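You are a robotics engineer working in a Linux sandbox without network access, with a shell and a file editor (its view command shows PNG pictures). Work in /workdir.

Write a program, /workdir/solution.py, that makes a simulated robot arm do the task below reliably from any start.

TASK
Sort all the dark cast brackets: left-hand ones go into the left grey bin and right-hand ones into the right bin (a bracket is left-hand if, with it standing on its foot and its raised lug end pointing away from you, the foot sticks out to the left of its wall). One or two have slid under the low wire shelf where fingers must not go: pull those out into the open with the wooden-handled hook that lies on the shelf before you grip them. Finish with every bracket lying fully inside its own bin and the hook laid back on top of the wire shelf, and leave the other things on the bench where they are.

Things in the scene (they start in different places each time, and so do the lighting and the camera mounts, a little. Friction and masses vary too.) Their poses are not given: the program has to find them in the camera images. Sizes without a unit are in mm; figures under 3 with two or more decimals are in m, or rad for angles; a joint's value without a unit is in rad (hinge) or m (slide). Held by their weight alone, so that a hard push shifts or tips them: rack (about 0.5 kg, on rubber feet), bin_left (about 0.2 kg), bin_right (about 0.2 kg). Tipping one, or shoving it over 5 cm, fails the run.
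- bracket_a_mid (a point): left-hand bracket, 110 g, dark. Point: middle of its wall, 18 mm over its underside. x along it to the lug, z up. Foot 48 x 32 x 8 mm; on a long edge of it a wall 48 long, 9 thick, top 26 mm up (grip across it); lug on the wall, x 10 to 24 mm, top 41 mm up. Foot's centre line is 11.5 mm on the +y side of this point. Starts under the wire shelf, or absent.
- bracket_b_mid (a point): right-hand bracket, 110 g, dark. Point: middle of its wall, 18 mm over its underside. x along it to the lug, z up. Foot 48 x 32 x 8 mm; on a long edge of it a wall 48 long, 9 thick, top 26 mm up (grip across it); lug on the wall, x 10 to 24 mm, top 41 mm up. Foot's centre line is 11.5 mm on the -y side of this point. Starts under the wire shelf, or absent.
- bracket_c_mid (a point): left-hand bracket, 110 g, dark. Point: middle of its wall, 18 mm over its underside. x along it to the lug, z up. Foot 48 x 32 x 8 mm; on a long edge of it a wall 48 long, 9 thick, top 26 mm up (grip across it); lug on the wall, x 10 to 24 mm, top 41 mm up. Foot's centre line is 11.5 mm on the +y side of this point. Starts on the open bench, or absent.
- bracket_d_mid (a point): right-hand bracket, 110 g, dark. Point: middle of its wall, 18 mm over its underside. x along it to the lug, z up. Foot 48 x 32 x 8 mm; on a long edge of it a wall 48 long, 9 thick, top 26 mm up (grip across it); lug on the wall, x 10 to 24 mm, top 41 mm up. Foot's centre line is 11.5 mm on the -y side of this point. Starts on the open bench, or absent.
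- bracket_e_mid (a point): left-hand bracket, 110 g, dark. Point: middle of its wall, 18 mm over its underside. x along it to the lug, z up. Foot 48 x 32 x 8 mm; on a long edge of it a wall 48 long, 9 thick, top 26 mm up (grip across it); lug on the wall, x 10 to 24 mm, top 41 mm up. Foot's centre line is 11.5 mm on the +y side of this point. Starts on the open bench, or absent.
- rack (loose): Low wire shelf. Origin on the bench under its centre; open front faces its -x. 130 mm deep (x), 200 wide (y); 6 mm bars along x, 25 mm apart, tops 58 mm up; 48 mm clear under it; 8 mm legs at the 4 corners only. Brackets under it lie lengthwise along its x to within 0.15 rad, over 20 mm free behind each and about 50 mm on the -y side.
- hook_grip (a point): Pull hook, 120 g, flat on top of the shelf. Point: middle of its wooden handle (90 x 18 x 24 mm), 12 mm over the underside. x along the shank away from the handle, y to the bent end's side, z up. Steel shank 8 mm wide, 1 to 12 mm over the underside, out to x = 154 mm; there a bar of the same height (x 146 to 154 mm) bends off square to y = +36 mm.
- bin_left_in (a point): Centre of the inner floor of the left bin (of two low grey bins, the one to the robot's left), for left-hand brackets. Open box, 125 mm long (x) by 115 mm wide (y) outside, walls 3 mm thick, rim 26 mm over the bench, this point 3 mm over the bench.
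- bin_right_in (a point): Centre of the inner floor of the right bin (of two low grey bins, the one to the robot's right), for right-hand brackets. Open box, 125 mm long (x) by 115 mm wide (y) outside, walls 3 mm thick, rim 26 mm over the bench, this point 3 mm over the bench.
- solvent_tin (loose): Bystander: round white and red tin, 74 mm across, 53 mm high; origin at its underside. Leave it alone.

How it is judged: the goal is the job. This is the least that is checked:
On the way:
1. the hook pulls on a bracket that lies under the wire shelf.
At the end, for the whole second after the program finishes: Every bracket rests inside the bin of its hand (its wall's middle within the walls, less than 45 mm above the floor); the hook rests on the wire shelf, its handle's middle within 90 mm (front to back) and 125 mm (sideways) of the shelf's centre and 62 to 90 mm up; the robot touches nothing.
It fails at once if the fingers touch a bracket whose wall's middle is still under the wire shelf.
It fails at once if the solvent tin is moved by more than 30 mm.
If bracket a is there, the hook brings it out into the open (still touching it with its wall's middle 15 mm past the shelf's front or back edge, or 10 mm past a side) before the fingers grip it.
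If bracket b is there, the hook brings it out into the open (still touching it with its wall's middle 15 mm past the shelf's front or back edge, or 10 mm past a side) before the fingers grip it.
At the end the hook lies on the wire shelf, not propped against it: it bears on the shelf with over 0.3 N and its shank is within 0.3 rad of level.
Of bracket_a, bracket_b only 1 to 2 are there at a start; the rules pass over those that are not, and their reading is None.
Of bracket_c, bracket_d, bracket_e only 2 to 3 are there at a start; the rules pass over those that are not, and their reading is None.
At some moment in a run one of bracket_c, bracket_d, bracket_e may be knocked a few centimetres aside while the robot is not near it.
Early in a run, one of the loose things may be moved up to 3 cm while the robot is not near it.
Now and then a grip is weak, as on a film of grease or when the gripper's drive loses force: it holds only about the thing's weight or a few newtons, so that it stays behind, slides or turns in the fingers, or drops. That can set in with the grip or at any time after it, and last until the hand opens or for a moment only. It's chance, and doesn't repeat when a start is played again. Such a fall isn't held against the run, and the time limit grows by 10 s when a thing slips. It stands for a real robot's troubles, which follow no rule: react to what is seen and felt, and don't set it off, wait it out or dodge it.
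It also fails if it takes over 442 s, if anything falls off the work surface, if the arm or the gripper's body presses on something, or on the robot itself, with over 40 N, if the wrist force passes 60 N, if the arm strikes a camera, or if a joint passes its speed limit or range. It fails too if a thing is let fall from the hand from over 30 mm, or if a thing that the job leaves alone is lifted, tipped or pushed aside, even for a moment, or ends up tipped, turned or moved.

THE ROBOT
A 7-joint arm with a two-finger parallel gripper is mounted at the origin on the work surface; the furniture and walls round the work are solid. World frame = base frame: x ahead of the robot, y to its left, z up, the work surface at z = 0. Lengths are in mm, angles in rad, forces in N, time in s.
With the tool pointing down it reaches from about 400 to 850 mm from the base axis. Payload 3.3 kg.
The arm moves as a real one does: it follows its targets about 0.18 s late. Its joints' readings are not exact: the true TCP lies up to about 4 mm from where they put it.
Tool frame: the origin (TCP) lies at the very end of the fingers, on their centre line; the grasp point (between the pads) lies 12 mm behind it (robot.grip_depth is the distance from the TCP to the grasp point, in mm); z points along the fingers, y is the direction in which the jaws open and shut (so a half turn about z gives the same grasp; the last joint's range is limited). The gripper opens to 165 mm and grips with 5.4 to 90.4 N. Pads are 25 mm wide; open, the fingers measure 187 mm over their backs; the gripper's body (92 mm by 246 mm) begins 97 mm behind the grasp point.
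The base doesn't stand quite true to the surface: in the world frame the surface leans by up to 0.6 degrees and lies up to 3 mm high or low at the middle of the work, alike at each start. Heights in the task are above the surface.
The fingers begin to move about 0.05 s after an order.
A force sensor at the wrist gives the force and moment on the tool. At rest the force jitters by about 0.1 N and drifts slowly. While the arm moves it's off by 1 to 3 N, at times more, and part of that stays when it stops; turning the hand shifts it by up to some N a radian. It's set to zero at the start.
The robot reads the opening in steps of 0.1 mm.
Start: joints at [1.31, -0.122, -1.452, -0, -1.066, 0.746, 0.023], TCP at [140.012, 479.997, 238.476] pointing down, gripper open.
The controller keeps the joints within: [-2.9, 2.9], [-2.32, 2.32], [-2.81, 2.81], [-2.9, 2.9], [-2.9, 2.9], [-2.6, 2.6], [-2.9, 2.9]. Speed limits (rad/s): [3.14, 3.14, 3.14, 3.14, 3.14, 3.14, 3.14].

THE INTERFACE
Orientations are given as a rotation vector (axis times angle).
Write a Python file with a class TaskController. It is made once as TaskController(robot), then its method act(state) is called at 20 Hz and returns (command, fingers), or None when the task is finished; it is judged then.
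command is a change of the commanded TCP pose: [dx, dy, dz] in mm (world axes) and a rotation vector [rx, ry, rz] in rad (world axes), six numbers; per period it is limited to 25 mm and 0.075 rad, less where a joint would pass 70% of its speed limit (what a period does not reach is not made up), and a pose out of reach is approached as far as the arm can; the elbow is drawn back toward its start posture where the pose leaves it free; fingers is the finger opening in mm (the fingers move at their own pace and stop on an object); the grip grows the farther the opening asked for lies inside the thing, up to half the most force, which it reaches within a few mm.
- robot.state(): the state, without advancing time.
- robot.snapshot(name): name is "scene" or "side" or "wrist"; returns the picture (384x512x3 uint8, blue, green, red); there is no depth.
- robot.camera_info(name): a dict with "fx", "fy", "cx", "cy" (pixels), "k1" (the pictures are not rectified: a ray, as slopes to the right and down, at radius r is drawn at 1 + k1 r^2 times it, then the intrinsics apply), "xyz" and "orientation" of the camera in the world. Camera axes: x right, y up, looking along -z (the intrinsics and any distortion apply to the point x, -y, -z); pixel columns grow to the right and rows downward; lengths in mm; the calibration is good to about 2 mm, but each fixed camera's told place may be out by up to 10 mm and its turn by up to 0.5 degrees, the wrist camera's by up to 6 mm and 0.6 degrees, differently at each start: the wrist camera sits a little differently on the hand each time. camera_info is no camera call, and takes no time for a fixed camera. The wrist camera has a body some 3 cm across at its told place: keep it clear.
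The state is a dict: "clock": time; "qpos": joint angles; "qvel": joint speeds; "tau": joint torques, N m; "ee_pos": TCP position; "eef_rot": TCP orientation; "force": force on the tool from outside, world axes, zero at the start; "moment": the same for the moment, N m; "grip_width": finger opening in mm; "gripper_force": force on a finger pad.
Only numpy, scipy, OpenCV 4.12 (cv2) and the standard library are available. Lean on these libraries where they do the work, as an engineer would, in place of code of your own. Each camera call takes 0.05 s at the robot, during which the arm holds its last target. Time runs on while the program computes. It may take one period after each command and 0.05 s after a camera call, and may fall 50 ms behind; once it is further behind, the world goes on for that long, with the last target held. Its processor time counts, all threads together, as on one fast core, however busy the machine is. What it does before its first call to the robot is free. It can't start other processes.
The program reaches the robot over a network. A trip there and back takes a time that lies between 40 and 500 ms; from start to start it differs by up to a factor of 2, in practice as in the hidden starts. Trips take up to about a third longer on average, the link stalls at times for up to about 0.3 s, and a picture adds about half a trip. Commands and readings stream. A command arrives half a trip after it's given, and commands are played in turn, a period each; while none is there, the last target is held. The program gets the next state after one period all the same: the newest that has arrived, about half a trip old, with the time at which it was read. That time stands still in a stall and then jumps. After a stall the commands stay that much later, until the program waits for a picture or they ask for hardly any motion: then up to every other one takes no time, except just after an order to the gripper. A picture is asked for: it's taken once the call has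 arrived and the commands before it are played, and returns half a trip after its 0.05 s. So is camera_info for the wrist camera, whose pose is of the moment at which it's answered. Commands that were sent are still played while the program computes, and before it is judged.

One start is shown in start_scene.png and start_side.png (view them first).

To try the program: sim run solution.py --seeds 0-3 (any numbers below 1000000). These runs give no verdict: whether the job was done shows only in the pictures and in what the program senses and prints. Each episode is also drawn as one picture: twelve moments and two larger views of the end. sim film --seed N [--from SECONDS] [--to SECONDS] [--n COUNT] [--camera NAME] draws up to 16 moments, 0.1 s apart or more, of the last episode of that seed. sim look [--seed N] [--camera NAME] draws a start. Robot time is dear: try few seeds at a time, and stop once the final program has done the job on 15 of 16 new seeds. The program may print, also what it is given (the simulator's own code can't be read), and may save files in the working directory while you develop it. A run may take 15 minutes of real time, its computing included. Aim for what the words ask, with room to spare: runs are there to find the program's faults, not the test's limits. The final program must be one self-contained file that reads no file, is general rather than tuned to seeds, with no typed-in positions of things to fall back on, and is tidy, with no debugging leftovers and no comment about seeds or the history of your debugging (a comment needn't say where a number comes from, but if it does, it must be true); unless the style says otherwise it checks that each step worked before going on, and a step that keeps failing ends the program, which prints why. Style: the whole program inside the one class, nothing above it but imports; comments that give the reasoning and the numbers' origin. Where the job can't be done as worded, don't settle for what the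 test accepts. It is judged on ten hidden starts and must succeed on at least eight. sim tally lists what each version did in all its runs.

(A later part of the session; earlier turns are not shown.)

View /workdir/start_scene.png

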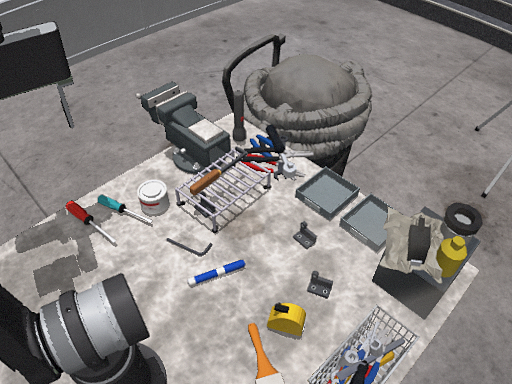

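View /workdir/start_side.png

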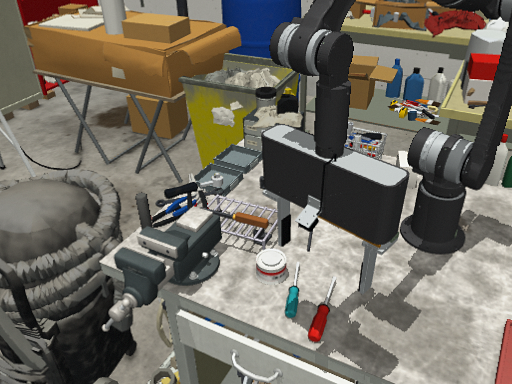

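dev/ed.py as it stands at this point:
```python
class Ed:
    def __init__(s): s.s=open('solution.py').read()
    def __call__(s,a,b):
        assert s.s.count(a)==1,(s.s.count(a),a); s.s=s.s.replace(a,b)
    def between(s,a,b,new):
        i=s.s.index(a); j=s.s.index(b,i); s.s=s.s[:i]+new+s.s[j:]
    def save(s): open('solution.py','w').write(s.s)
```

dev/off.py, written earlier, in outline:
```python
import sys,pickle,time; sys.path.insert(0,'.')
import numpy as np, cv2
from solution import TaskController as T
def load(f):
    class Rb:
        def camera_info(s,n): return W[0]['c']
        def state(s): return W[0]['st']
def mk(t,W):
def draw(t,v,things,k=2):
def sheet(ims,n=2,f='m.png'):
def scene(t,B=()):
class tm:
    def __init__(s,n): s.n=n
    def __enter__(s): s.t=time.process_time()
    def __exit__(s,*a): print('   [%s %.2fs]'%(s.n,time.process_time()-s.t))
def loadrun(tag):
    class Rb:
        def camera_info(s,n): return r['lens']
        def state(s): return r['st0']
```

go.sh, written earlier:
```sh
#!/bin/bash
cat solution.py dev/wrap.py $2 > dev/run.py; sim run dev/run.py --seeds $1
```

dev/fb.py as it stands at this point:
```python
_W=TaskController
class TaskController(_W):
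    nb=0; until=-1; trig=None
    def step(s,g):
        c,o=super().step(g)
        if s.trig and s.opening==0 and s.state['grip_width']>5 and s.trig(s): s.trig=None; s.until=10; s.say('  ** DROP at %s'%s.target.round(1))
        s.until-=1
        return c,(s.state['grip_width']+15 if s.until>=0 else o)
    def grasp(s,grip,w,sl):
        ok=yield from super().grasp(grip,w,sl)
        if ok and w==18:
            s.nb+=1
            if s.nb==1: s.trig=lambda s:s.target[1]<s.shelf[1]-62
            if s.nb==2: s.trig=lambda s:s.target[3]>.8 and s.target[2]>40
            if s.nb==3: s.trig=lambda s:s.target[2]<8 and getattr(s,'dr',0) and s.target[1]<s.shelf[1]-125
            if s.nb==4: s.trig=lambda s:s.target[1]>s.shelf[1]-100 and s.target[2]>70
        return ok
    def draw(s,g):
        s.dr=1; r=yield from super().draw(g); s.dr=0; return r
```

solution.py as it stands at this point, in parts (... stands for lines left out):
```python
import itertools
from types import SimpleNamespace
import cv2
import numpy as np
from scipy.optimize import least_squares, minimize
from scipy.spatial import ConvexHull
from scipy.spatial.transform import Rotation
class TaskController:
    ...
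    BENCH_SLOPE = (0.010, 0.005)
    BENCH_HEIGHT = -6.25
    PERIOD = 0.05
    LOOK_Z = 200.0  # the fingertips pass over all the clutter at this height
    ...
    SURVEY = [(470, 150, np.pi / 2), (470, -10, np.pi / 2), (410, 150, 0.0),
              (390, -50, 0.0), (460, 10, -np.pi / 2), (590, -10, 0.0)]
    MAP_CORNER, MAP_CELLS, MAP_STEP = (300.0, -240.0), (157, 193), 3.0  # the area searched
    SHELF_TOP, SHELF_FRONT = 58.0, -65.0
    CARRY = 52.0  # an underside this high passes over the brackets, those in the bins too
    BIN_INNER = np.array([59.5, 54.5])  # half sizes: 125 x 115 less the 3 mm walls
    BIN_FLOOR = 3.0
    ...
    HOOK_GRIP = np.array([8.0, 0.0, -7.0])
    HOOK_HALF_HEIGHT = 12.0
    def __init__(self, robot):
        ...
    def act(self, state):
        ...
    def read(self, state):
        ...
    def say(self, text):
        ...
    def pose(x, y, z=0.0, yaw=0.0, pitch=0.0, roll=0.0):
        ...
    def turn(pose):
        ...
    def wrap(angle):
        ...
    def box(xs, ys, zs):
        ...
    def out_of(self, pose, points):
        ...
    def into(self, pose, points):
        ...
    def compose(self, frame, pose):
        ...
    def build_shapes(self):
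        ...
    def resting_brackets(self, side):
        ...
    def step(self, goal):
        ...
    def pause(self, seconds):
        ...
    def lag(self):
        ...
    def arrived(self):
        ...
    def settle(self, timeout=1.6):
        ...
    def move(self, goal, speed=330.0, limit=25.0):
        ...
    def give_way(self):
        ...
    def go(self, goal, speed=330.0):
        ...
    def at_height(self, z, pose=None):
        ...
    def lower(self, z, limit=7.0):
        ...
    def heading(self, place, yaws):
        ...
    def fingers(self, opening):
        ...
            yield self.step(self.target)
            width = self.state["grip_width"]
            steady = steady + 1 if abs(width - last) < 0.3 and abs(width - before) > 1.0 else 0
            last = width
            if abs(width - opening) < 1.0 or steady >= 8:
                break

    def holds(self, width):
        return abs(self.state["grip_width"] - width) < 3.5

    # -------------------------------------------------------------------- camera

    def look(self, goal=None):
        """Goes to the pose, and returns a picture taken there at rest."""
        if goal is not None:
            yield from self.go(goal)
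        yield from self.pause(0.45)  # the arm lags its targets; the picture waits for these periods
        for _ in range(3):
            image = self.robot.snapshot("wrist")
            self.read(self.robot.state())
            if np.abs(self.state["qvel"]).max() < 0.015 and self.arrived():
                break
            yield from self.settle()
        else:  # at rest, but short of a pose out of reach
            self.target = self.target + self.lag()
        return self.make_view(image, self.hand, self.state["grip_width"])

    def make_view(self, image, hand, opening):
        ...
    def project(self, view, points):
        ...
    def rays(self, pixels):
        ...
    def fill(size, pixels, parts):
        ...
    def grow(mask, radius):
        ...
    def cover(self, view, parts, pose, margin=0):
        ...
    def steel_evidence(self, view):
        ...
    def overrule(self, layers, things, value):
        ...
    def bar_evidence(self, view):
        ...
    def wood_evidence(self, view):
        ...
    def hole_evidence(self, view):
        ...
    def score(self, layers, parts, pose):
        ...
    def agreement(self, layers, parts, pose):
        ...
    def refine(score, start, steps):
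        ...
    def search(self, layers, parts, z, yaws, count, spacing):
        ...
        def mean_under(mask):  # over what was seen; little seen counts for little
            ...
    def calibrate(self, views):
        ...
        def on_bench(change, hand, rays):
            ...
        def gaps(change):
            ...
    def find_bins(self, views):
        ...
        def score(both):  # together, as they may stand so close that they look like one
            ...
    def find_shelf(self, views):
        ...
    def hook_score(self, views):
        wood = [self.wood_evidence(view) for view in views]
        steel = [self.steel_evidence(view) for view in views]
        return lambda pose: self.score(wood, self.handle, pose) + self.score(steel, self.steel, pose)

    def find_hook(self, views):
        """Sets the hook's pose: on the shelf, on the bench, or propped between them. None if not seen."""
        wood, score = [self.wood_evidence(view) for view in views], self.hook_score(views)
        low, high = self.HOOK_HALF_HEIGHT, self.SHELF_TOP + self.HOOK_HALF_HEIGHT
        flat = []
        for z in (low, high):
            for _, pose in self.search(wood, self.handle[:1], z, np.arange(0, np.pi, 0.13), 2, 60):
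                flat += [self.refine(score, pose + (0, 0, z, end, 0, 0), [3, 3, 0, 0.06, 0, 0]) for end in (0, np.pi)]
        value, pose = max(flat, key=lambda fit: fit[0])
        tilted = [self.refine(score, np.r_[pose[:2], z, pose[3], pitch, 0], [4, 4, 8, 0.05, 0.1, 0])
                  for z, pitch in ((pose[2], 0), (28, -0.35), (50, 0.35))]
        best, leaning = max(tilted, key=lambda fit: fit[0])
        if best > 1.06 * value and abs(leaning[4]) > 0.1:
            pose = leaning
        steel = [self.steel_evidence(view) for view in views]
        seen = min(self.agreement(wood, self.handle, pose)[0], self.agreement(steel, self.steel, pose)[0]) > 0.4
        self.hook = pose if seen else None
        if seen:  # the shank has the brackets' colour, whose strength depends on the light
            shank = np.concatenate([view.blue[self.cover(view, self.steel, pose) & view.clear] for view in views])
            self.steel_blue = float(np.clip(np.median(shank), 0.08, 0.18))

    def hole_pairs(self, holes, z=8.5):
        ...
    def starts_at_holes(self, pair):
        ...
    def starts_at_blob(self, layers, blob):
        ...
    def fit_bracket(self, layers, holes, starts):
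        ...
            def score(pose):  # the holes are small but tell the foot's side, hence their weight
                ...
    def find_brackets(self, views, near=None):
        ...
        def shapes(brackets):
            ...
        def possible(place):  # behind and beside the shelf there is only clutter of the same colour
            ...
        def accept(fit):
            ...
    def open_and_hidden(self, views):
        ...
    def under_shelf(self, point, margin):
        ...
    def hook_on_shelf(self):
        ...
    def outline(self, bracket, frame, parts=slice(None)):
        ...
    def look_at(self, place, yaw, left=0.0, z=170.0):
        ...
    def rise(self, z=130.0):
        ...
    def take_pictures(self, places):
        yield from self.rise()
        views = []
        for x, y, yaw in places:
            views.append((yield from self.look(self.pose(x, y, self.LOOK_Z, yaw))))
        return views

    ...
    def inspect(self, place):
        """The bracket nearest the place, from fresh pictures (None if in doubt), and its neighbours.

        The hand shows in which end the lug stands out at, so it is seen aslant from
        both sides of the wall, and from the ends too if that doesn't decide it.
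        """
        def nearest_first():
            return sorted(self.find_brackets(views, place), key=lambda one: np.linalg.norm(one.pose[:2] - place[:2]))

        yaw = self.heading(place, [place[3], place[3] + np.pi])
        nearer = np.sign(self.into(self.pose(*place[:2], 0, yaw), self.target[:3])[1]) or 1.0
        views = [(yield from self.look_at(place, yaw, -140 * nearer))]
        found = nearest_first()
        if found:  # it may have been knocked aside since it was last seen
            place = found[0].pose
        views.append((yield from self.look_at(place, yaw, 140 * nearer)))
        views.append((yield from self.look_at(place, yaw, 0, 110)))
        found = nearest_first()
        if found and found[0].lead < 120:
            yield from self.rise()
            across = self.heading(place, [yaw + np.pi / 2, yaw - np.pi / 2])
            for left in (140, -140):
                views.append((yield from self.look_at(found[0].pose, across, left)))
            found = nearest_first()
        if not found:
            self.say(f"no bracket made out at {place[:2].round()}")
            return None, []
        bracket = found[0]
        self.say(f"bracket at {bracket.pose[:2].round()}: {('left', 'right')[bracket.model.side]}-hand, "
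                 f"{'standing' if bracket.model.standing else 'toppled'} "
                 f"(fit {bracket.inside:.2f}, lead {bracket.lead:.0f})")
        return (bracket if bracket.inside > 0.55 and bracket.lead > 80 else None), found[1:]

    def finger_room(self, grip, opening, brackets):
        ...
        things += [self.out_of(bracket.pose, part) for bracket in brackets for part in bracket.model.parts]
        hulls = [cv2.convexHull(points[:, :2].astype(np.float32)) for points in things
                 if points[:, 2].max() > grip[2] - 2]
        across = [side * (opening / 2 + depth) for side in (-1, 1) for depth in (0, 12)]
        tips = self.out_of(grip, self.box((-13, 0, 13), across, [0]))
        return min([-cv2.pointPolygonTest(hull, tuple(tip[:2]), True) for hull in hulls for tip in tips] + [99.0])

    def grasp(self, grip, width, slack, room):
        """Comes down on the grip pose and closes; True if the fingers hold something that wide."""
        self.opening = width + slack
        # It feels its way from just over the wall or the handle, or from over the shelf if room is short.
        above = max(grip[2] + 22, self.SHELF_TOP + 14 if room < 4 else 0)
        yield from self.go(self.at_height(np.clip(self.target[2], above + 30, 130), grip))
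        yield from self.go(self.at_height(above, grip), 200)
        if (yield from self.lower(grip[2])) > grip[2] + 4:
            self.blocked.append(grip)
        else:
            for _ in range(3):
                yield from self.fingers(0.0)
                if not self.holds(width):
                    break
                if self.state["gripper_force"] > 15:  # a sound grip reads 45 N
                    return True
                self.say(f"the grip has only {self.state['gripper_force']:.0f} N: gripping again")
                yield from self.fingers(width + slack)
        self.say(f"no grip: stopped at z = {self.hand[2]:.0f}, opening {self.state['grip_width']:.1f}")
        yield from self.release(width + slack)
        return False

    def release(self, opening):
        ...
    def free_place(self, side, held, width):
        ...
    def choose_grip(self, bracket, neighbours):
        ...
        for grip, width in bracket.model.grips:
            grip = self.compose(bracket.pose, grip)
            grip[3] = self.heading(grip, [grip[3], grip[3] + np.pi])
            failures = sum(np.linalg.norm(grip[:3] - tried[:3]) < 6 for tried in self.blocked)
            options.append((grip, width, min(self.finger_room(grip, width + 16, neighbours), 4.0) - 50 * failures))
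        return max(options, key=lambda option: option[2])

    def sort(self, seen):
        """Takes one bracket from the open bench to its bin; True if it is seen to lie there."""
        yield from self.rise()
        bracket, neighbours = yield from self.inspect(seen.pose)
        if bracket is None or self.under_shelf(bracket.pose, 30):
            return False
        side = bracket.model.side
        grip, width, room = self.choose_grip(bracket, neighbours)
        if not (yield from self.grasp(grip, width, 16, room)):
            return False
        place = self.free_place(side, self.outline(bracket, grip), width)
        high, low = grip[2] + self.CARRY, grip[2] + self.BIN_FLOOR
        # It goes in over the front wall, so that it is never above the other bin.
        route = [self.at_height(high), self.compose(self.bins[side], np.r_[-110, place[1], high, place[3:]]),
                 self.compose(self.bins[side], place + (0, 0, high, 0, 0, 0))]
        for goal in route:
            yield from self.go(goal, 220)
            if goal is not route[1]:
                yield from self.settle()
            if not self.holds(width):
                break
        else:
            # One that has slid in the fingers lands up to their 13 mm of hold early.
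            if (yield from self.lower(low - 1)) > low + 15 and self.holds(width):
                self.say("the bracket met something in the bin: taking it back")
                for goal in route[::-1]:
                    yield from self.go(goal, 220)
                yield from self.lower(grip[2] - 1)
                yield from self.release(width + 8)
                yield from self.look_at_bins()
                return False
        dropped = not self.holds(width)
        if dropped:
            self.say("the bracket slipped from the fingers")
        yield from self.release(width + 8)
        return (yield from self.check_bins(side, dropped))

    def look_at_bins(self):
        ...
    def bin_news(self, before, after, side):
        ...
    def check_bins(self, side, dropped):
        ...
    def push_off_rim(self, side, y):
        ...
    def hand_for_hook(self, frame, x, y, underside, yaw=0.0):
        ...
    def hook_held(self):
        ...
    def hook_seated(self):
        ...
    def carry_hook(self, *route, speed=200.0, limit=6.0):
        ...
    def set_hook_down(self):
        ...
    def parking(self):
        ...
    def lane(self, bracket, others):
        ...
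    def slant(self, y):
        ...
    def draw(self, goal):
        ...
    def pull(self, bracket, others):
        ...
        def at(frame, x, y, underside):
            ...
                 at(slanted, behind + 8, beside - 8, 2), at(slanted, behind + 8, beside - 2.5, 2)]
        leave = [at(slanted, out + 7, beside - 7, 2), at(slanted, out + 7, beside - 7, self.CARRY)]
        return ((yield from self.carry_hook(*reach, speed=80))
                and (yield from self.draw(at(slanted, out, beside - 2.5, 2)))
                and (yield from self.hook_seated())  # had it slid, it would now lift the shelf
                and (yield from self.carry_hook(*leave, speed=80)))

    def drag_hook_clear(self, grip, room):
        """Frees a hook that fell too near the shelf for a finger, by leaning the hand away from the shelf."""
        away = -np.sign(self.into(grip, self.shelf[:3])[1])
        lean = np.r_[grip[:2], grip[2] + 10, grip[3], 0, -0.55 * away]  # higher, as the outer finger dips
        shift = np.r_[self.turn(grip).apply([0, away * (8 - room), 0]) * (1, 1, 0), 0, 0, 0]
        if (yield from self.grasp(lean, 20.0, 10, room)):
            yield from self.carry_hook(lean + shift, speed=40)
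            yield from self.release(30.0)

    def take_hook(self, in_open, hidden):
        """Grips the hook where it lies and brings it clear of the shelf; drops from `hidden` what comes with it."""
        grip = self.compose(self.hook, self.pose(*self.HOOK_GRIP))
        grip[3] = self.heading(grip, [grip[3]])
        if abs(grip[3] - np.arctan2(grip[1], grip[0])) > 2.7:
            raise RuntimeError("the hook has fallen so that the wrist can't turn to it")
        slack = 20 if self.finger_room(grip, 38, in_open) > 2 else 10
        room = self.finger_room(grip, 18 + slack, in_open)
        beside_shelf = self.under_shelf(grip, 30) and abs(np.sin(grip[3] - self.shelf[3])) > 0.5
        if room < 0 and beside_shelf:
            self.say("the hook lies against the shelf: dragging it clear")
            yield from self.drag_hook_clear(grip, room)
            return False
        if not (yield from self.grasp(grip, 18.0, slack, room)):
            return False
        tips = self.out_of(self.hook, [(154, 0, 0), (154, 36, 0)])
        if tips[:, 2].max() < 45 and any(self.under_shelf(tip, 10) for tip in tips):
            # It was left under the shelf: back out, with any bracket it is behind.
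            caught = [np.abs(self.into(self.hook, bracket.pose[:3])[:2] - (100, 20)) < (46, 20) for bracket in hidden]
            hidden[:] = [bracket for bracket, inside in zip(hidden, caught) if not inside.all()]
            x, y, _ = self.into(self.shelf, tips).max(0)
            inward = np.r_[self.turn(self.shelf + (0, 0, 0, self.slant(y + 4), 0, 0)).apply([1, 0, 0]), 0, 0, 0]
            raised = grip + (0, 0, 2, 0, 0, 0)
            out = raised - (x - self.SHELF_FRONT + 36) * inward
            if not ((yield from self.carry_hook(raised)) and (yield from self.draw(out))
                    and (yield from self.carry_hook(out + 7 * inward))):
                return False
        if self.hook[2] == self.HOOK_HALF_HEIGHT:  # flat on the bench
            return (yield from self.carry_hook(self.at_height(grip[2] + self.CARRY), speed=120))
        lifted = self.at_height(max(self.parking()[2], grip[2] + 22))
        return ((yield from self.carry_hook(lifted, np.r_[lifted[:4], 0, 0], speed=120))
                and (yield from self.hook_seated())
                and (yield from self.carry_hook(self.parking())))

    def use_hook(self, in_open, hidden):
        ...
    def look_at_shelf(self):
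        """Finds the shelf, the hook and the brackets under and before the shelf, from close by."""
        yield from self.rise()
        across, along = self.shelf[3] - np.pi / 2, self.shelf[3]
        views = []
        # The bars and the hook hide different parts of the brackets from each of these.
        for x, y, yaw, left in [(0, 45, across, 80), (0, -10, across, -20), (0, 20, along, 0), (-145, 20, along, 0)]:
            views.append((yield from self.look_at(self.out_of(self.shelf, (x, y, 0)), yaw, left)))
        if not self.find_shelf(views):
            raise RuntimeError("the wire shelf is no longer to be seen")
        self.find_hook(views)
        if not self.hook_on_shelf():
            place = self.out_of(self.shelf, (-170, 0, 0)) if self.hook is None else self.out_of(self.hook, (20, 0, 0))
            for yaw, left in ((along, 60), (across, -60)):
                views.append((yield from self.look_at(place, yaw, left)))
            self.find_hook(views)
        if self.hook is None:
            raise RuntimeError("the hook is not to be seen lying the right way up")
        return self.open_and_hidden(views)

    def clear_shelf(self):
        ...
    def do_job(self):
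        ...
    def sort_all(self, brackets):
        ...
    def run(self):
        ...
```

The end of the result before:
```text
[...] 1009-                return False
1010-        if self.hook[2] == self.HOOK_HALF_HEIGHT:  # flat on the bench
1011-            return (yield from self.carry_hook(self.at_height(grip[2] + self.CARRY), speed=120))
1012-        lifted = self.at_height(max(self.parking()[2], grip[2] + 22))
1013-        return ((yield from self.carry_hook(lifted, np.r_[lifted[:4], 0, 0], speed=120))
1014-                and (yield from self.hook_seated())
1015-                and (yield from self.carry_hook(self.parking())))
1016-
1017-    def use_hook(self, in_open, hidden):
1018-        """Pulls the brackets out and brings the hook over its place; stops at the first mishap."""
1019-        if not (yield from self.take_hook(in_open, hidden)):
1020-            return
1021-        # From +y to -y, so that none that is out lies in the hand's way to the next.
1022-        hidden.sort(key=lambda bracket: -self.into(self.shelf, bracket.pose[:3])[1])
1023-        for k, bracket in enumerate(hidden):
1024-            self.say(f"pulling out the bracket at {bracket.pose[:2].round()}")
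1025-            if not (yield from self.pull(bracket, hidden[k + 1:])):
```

```bash
cd /workdir; python3 - <<'E'
import sys; sys.path.insert(0,'dev')
from ed import Ed
rep=Ed()
rep('''        if self.hook[2] == self.HOOK_HALF_HEIGHT:  # flat on the bench
''','''        if self.hook[2] < 20 and abs(self.wrap(self.hook[3] - self.shelf[3])) < 0.3:  # already pointing at the shelf
''')
rep.save()
E
wc solution.py; grep -c "def " solution.py; grep -o "def [a-z_]*" solution.py | sort | uniq -d
cat > dev/fb.py <<'E'
_W=TaskController
class TaskController(_W):
    until=-1
    T=[lambda s:s.target[2]<8 and getattr(s,'dr',0) and s.target[1]<s.shelf[1]-125,
       lambda s:s.target[1]>s.shelf[1]-100 and 70<s.target[2]<90 and s.pulled and s.target[3]<.3]
    pulled=0
    def step(s,g):
        c,o=super().step(g)
        if s.T and s.opening==0 and s.state['grip_width']>15 and s.T[0](s): s.T=s.T[1:]; s.until=10; s.pulled=1; s.say('  ** DROP at %s'%s.target.round(1))
        s.until-=1
        return c,(s.state['grip_width']+15 if s.until>=0 else o)
    def draw(s,g):
        s.dr=1; r=yield from super().draw(g); s.dr=0; return r
E
dev/go.sh 11 dev/fb.py; cp data/r6212.pkl data/rfb.pkl
```

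```text
 1104  7378 61808 solution.py
98
def score
seed 11: ran (352.96 s, 30.66 s of it while the program computed)
  peaks (forces smoothed over 0.04 s; joint_speed as a share of its limit): {'wrist_N': 12.18, 'joint_speed': 0.66}
  printed:
    tag 6212 [138.98893064 479.55763905 235.86530477]
    mount [4.5 1.6 0.2] [11.  -1.4  4.2]
      25.6 s    shelf [459.9  220.17   1.55]
      25.6 s    hook [401.2  208.18  70.     6.08   0.     0.  ]
      25.6 s  2 in the open, 1 under the shelf
      37.7 s  bracket at [543. -10.]: left-hand, standing (fit 0.82, lead 229)
      44.3 s    closed w 8.9 f 14.4
      44.3 s  the grip has only 14 N: gripping again
      45.9 s    closed w 9.0 f 1.9
      45.9 s  the grip has only 2 N: gripping again
      47.6 s    closed w 9.0 f 2.3
      47.6 s  the grip has only 2 N: gripping again
      48.3 s  no grip: stopped at z = 13, opening 24.0
      57.7 s  bracket at [ 412. -115.]: left-hand, standing (fit 0.83, lead 221)
      80.8 s  1 in the left bin
      91.6 s    shelf [459.96 220.37   1.55]
      91.6 s    hook [401.21 208.06  70.     6.08   0.     0.  ]
      91.6 s  1 in the open, 1 under the shelf
     101.2 s  bracket at [543. -10.]: left-hand, standing (fit 0.83, lead 230)
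     124.8 s  2 in the left bin
     134.9 s    shelf [460.3  219.76   1.55]
     134.9 s    hook [401.33 207.71  70.     6.09   0.     0.  ]
     134.9 s  1 under the shelf, hook on the shelf
     148.2 s  pulling out the bracket at [488. 231.]
     148.2 s    in shelf: [-14.1 -39.1] [34.5 -6.2] side 0 in 0.82 lead 91
     161.9 s    ** DROP at [502.8  93.    7.    1.5   0.    0. ]
     166.1 s  the hook snagged
     166.1 s    draw force span [0.8 4.  6.9]
     169.3 s    lower 4.0 -> 7.0
     180.8 s    shelf [460.22 221.05   1.55]
     180.8 s    hook [499.46  29.2   12.     1.56   0.     0.  ]
     187.8 s    hook [499.64  29.61  12.     1.55   0.     0.  ]
     187.8 s  1 under the shelf, hook off the shelf
     201.9 s    draw force span [0.6 1.  2.1]
     206.7 s    ** DROP at [402.4 127.7  85.   -0.    0.    0. ]
     207.5 s  the hook slipped from the fingers
     217.6 s    shelf [460.13 220.32   1.55]
     217.6 s    hook [394.09 137.12  12.     0.03   0.     0.  ]
     224.3 s    hook [391.55 137.51  16.97   0.03  -0.15   0.  ]
     224.3 s  0 under the shelf, hook off the shelf
     224.3 s  the hook lies against the shelf: dragging it clear
     238.4 s    closed w 7.6 f 34.4
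     238.4 s  no grip: stopped at z = 22, opening 7.6
     255.7 s    shelf [460.04 220.54   1.55]
     255.7 s    hook [391.36 137.35  22.89  -0.02  -0.11   0.  ]
     262.1 s    hook [391.95 137.88  16.69  -0.02  -0.19   0.  ]
     262.1 s  0 under the shelf, hook off the shelf
     262.1 s  the hook lies against the shelf: dragging it clear
     276.1 s    closed w 8.3 f 35.2
     276.1 s  no grip: stopped at z = 22, opening 8.3
     288.9 s    shelf [460.61 221.73   1.54]
     288.9 s    hook [391.79 137.31  17.47  -0.07  -0.17   0.  ]
     295.4 s    hook [392.57 137.55  17.35  -0.07  -0.16   0.  ]
     295.4 s  0 under the shelf, hook off the shelf
     295.4 s  the hook lies against the shelf: dragging it clear
     310.1 s    closed w 8.8 f 33.7
     310.1 s  no grip: stopped at z = 22, opening 8.8
     327.4 s    shelf [460.69 222.29   1.54]
     327.4 s    hook [392.92 137.62  17.05   6.18  -0.17   0.  ]
     334.0 s    hook [392.94 137.76  16.62   6.18  -0.17   0.  ]
     334.0 s  0 under the shelf, hook off the shelf
     334.0 s  the hook lies against the shelf: dragging it clear
     349.1 s    closed w 9.2 f 33.7
     349.1 s  no grip: stopped at z = 22, opening 9.2
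     351.1 s  stopped: the work with the hook keeps failing
seed 11 drawn, picture: /workdir/pics/film_17_11.png
1 run
```

```bash
cd /workdir; python3 - <<'E'
import sys; sys.path.insert(0,'dev')
from off import *
t,V,r=loadrun('fb'); t.find_bins(V[5:6]); t.find_shelf(V[:6]); t.find_hook(V[:6])
vs=[v for v in V if 208<v.t<225]; t.find_shelf(vs); t.find_hook(vs); sc=t.hook_score(vs); print(t.hook,sc(t.hook))
for roll in (0,.5,-.5,1,-1,1.57,-1.57,3.14): print(t.refine(sc,t.hook+(0,0,0,0,0,roll),[3,3,4,.04,.06,.3]))
sheet([draw(t,v,[(t.handle+t.steel,t.hook,(0,255,0))])[:500,100:850] for v in vs],2)
E
sim film --seed 11 --from 232 --to 240 --n 8 --camera side;  sim film --seed 11 --from 232 --to 240 --n 8 --camera wrist
```

View /workdir/m.png

View /workdir/pics/part_10_11.png

```text
[391.25 137.66  16.85   0.02  -0.16   0.  ] 19348.55
(np.float64(20805.875), array([392.01, 138.11,  16.93,   0.05,  -0.19,  -0.49]))
(np.float64(19015.69921875), array([391.31, 138.04,  18.21,   0.01,  -0.13,   0.27]))
(np.float64(21327.90625), array([391.77, 138.87,  18.78,   0.06,  -0.14,  -0.87]))
(np.float64(21053.12890625), array([392.65, 139.05,  23.93,   0.05,  -0.07,  -0.81]))
(np.float64(21302.90625), array([392.1 , 139.01,  17.29,   0.05,  -0.16,  -0.86]))
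(np.float64(16337.3720703125), array([392.05, 137.41,  14.09,  -0.01,  -0.07,   2.31]))
(np.float64(21240.09765625), array([391.88, 138.88,  17.21,   0.06,  -0.16,  -0.94]))
(np.float64(19244.0625), array([392.36, 138.99,  10.28,   0.06,  -0.19,   4.21]))
picture: /workdir/pics/part_9_11.png
picture: /workdir/pics/part_10_11.png
```

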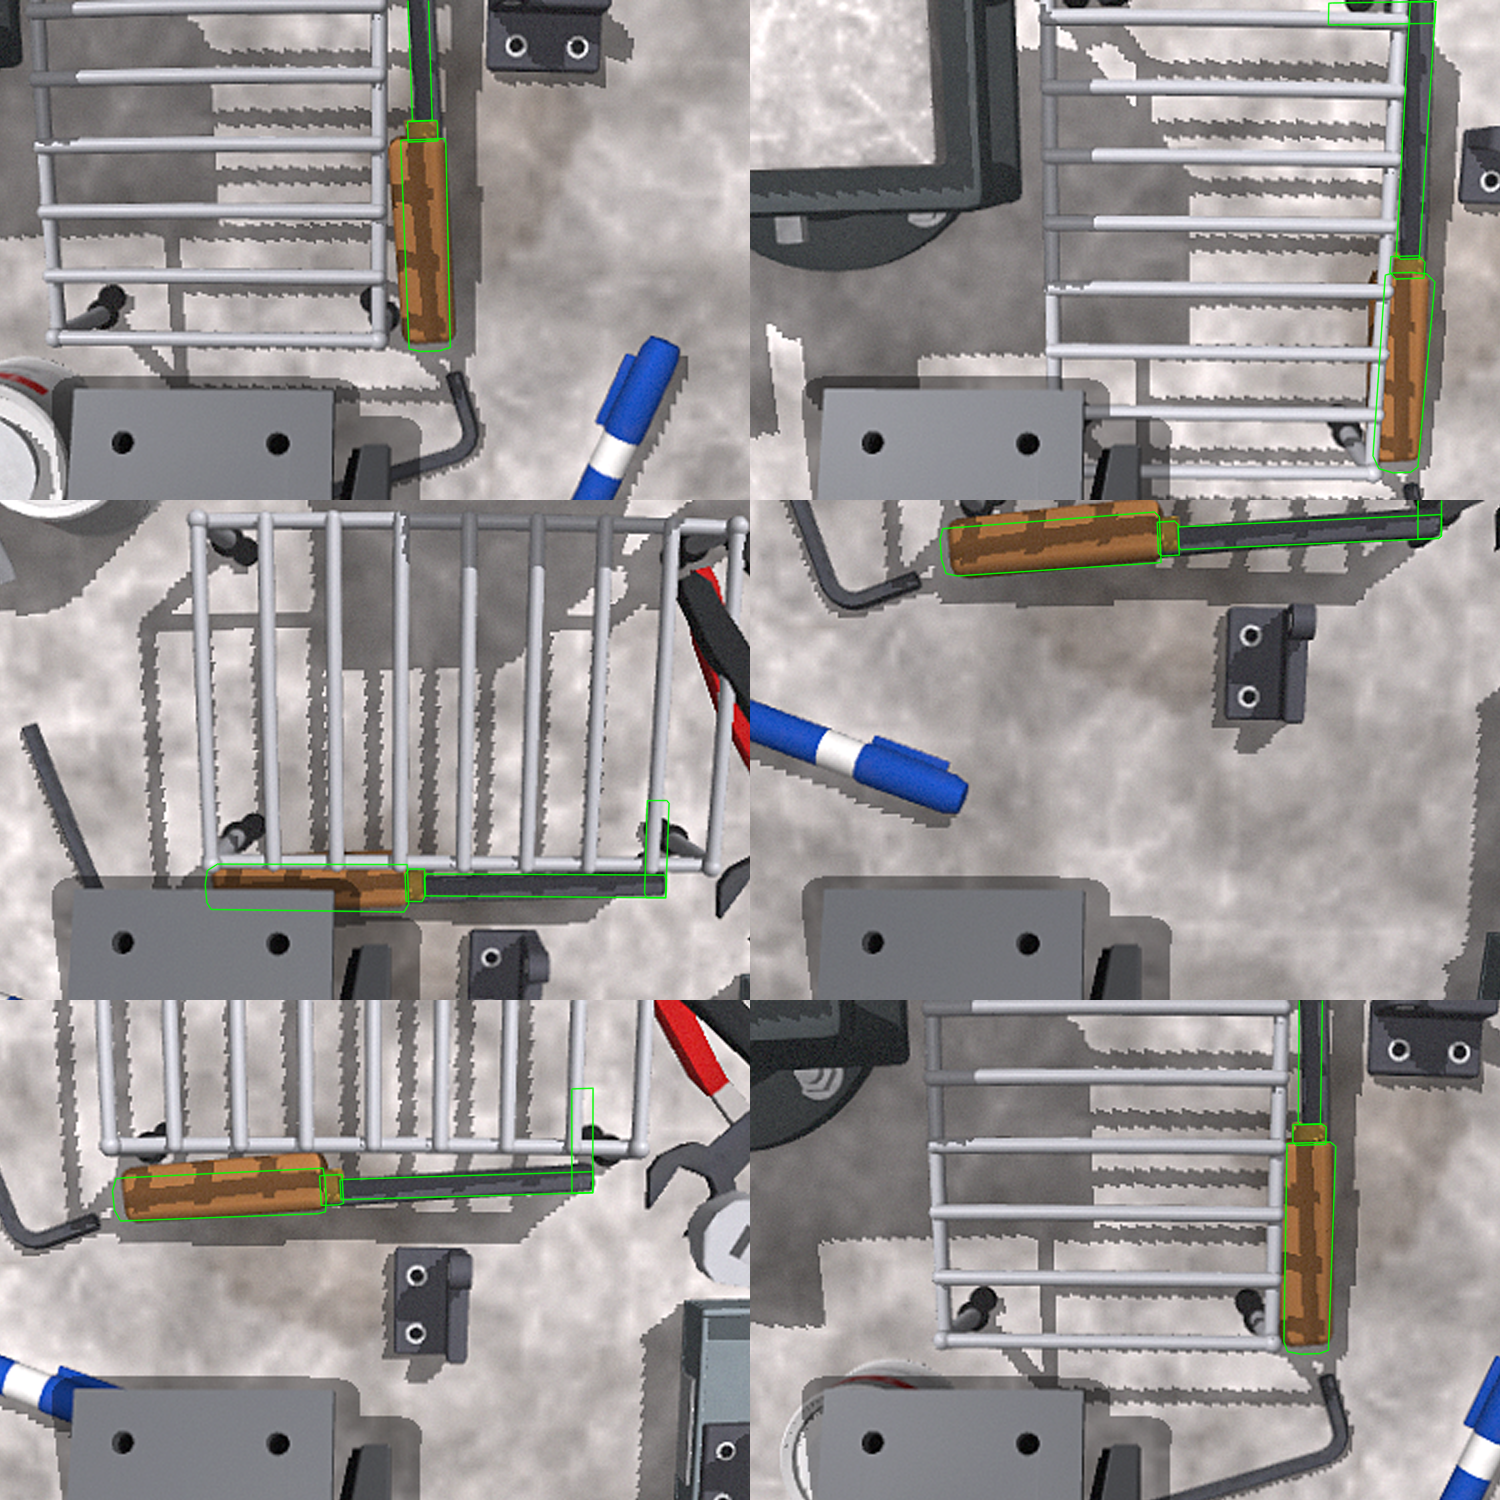

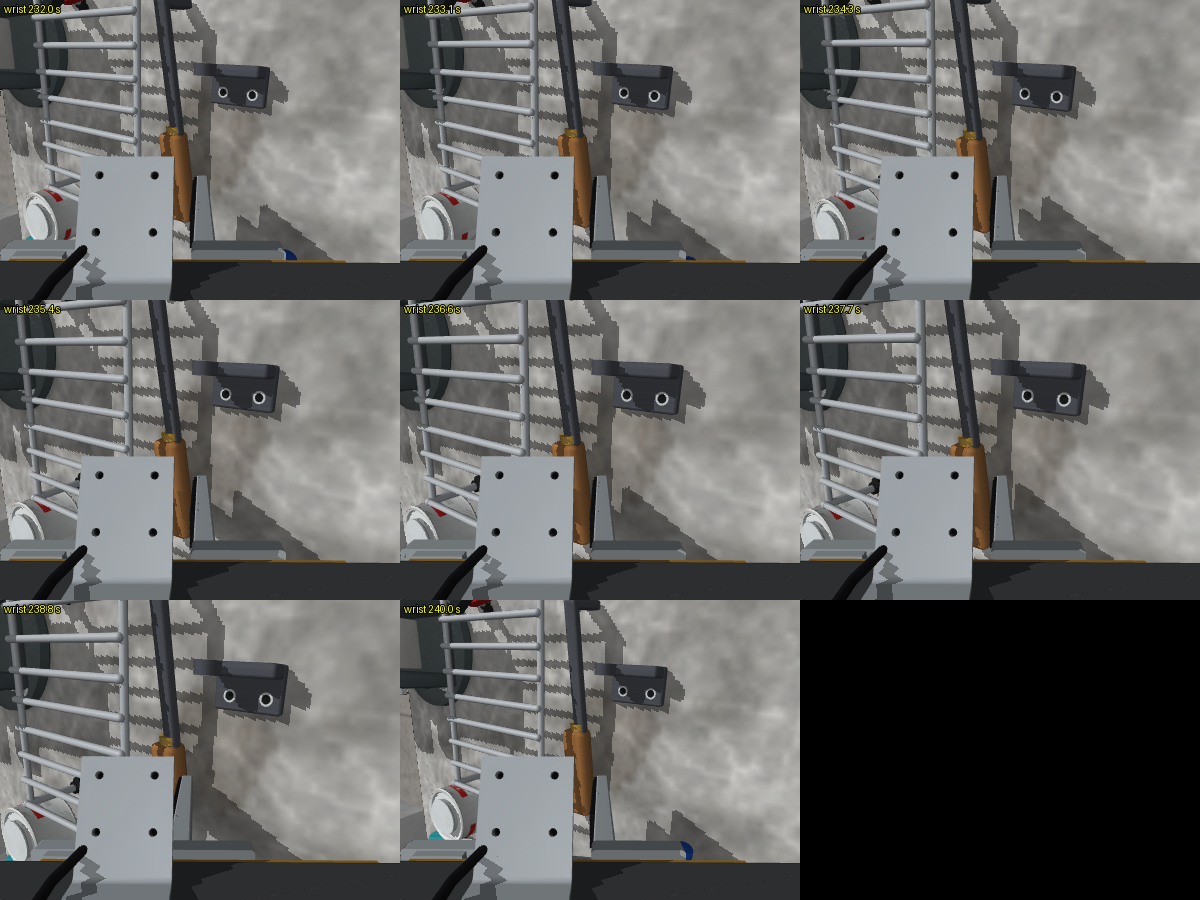

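```bash
cd /workdir; python3 - <<'E'
import sys; sys.path.insert(0,'dev')
from ed import Ed
rep=Ed()
rep.between("        tilted = [self.refine","        steel = [self.steel_evidence(view) for view in views]\n        seen",'''        # After a fall it may lean, lie on its side (bent end down or up) or lie upside down.
        odd = [(pose[2], 0, 0), (28, -0.35, 0), (50, 0.35, 0)]
        if pose[2] == low:
            odd += [(17, -0.16, -np.pi / 2), (9, 0, np.pi / 2), (low, 0, np.pi)]
        best, other = max((self.refine(score, np.r_[pose[:2], z, pose[3], pitch, roll], [4, 4, 8, 0.05, 0.1, 0])
                           for z, pitch, roll in odd), key=lambda fit: fit[0])
        if best > 1.06 * value and np.abs(other[4:]).max() > 0.1:
            pose = other
''')
rep("on the shelf, on the bench, or propped between them. None if not seen.","on the shelf, on the bench or propped between them; None if not seen.")
rep.between("            for _ in range(3):\n                yield from self.fingers(0.0)","        yield from self.release(width + slack)",'''            yield from self.fingers(0.0)
            # A sound grip reads 45 N; nothing is lifted with one that reads a third of that.
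            if self.holds(width, slack / 2 - 2) and self.state["gripper_force"] > 15:
                return True
        self.say(f"no grip: stopped at z = {self.hand[2]:.0f}, opening {self.state['grip_width']:.1f} mm, "
                 f"force {self.state['gripper_force']:.0f} N")
''')
rep("if self.holds(width, slack / 2 - 2) and","if self.holds(width, tolerance) and")
rep("def grasp(self, grip, width, slack, room):","def grasp(self, grip, width, slack, room, tolerance=3.5):")
rep('''    def holds(self, width):
        return abs(self.state["grip_width"] - width) < 3.5''','''    def holds(self, width, tolerance=3.5):
        return abs(self.state["grip_width"] - width) < tolerance''')
rep.between("        yield from self.rise()\n        bracket, neighbours","        place = self.free_place",'''        bracket = seen
        for _ in range(3):
            yield from self.rise()
            bracket, neighbours = yield from self.inspect(bracket.pose)
            if bracket is None or self.under_shelf(bracket.pose, 30):
                return False
            grip, width, room = self.choose_grip(bracket, neighbours)
            if (yield from self.grasp(grip, width, 16, room)):
                break
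        else:
            return False
        side = bracket.model.side
''')
rep("    def sort(self, seen):","    def sort(self, bracket):")
rep("        bracket = seen\n","")
rep.between("    def drag_hook_clear","    def take_hook",'''    def drag_hook(self, grip, way, distance):
        """Grips the fallen hook with the hand leaning to one side (way = +1: its +y) and drags it that way.

        The lean gets a finger in under the shelf's edge, and topples a hook that stands on its bent end.
        """
        lean = self.pose(*grip[:2], 15, grip[3], 0, -0.55 * way)  # at this height the outer finger clears the bench
        shift = np.r_[self.turn(lean * (0, 0, 0, 1, 0, 0)).apply([0, way * distance, 0]), 0, 0, 0]
        if (yield from self.grasp(lean, 22.0, 12, 0, tolerance=9)):  # on its faces or on its edges
            yield from self.move(lean + shift + (0, 0, 3, 0, 0, 0), 40, 6)
            yield from self.release(40.0)

''')
rep.between("        grip = self.compose(self.hook, self.pose(*self.HOOK_GRIP))","        grip[3] = self.heading(grip, [grip[3]])\n        if abs","""        roll = self.hook[5]
        if abs(roll) > 2:
            raise RuntimeError("the hook has fallen upside down, and the hand can't turn it over")
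        grip = self.compose(np.r_[self.hook[:5], 0], self.pose(*self.HOOK_GRIP))
""")
rep.between("        if room < 0 and beside_shelf:","        if not (yield from self.grasp(grip, 18.0",'''        if room < 0 and beside_shelf:
            self.say("the hook lies against the shelf: dragging it clear")
            yield from self.drag_hook(grip, -np.sign(self.into(grip, self.shelf[:3])[1]), 12 - room)
            return False
        if roll:
            self.say("the hook lies on its side: tipping it back")
            yield from self.drag_hook(grip, np.sign(roll), 10)
            return False
''')
rep("the hook is not to be seen lying the right way up","the hook is nowhere to be seen")
rep.save()
from off import *
t,V,r=loadrun('fb'); t.find_bins(V[5:6]); t.find_shelf(V[:6]); t.find_hook(V[:6])
for a,b in ((208,225),(170,188),(245,263)):
    vs=[v for v in V if a<v.t<b]; t.find_shelf(vs); t.find_hook(vs); print(t.hook)
t,V,r=loadrun('22820'); t.find_bins(V[5:6]); t.find_shelf(V[:6]); t.find_hook(V[:6]); t.find_hook([v for v in V if 188<v.t<204]); print(t.hook)
E
sed -i 's/T=\[lambda s:s.target\[2\]<8.*/T=[/; s/ and s.pulled and/ and getattr(s,"drawn",0) and/; s/s.dr=0; return r/s.dr=0; s.drawn=1; return r/' dev/fb.py; dev/go.sh 11 dev/fb.py; cp data/r6212.pkl data/rfb.pkl
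```

```text
[392.26 139.78  14.21   0.06  -0.17  -1.57]
[499.53  29.37  12.     1.55   0.     0.  ]
[393.11 139.97  13.45   0.01  -0.17  -1.57]
[450.56   0.31  12.     1.58   0.     0.  ]
seed 11: ran (333.1 s, 34.2 s of it while the program computed)
  peaks (forces smoothed over 0.04 s; joint_speed as a share of its limit): {'wrist_N': 16.8, 'joint_speed': 0.67}
  printed:
    tag 6212 [138.98893064 479.55763905 235.86530477]
    mount [3.8 1.6 0. ] [10.9 -2.4  3.8]
      24.7 s    shelf [459.86 219.91   1.55]
      24.7 s    hook [400.95 207.94  70.     6.08   0.     0.  ]
      24.7 s  2 in the open, 1 under the shelf
      40.4 s  bracket at [543. -10.]: left-hand, standing (fit 0.82, lead 221)
      63.6 s  1 in the left bin
      72.1 s  bracket at [ 413. -115.]: left-hand, standing (fit 0.84, lead 242)
      96.7 s  2 in the left bin
     106.6 s    shelf [460.   220.01   1.55]
     106.6 s    hook [401.15 207.59  70.     6.08   0.     0.  ]
     106.6 s  1 under the shelf, hook on the shelf
     120.0 s  pulling out the bracket at [488. 231.]
     120.0 s    in shelf: [-14.3 -38.5] [33.8 -6.5] side 0 in 0.82 lead 81
     136.7 s    draw force span [0.9 1.2 0.8]
     142.9 s    ** DROP at [401.8 126.9  85.   -0.    0.    0. ]
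     143.5 s  the hook slipped from the fingers
     153.8 s    shelf [459.85 220.17   1.55]
     153.8 s    hook [392.01 134.02  13.79   0.02  -0.19   0.  ]
     160.6 s    hook [392.82 136.07  11.6    0.06  -0.19  -1.57]
     160.6 s  0 under the shelf, hook off the shelf
     160.6 s  the hook lies against the shelf: dragging it clear
     175.2 s    closed w 20.0 f 36.9
     192.6 s    shelf [460.01 220.04   1.55]
     192.6 s    hook [392.8  120.38  13.35   0.02  -0.16  -1.57]
     198.9 s    hook [392.35 120.42  12.42   0.02  -0.18  -1.57]
     198.9 s  0 under the shelf, hook off the shelf
     198.9 s  the hook lies on its side: tipping it back
     213.4 s    closed w 20.3 f 37.0
     230.5 s    shelf [460.01 220.15   1.55]
     230.5 s    hook [392.68 115.69  13.59   0.01  -0.16  -1.57]
     236.8 s    hook [392.2  115.72  13.43   0.01  -0.16  -1.57]
     236.8 s  0 under the shelf, hook off the shelf
     236.8 s  the hook lies on its side: tipping it back
     251.8 s    closed w 20.4 f 37.1
     269.1 s    shelf [460.06 219.59   1.55]
     269.1 s    hook [391.22 110.84  13.43   0.01  -0.18  -1.57]
     276.1 s    hook [391.78 110.76  13.43   0.02  -0.18  -1.57]
     276.1 s  0 under the shelf, hook off the shelf
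     276.1 s  the hook lies on its side: tipping it back
     291.7 s    closed w 20.8 f 36.8
     308.9 s    shelf [460.   219.33   1.55]
     308.9 s    hook [390.88 106.07  13.39   0.01  -0.16  -1.57]
     315.6 s    hook [390.92 106.22  13.82   0.01  -0.15  -1.57]
     315.6 s  0 under the shelf, hook off the shelf
     315.6 s  the hook lies on its side: tipping it back
     329.6 s    closed w 20.7 f 36.8
     331.4 s  stopped: the work with the hook keeps failing
seed 11 drawn, picture: /workdir/pics/film_18_11.png
1 run
```

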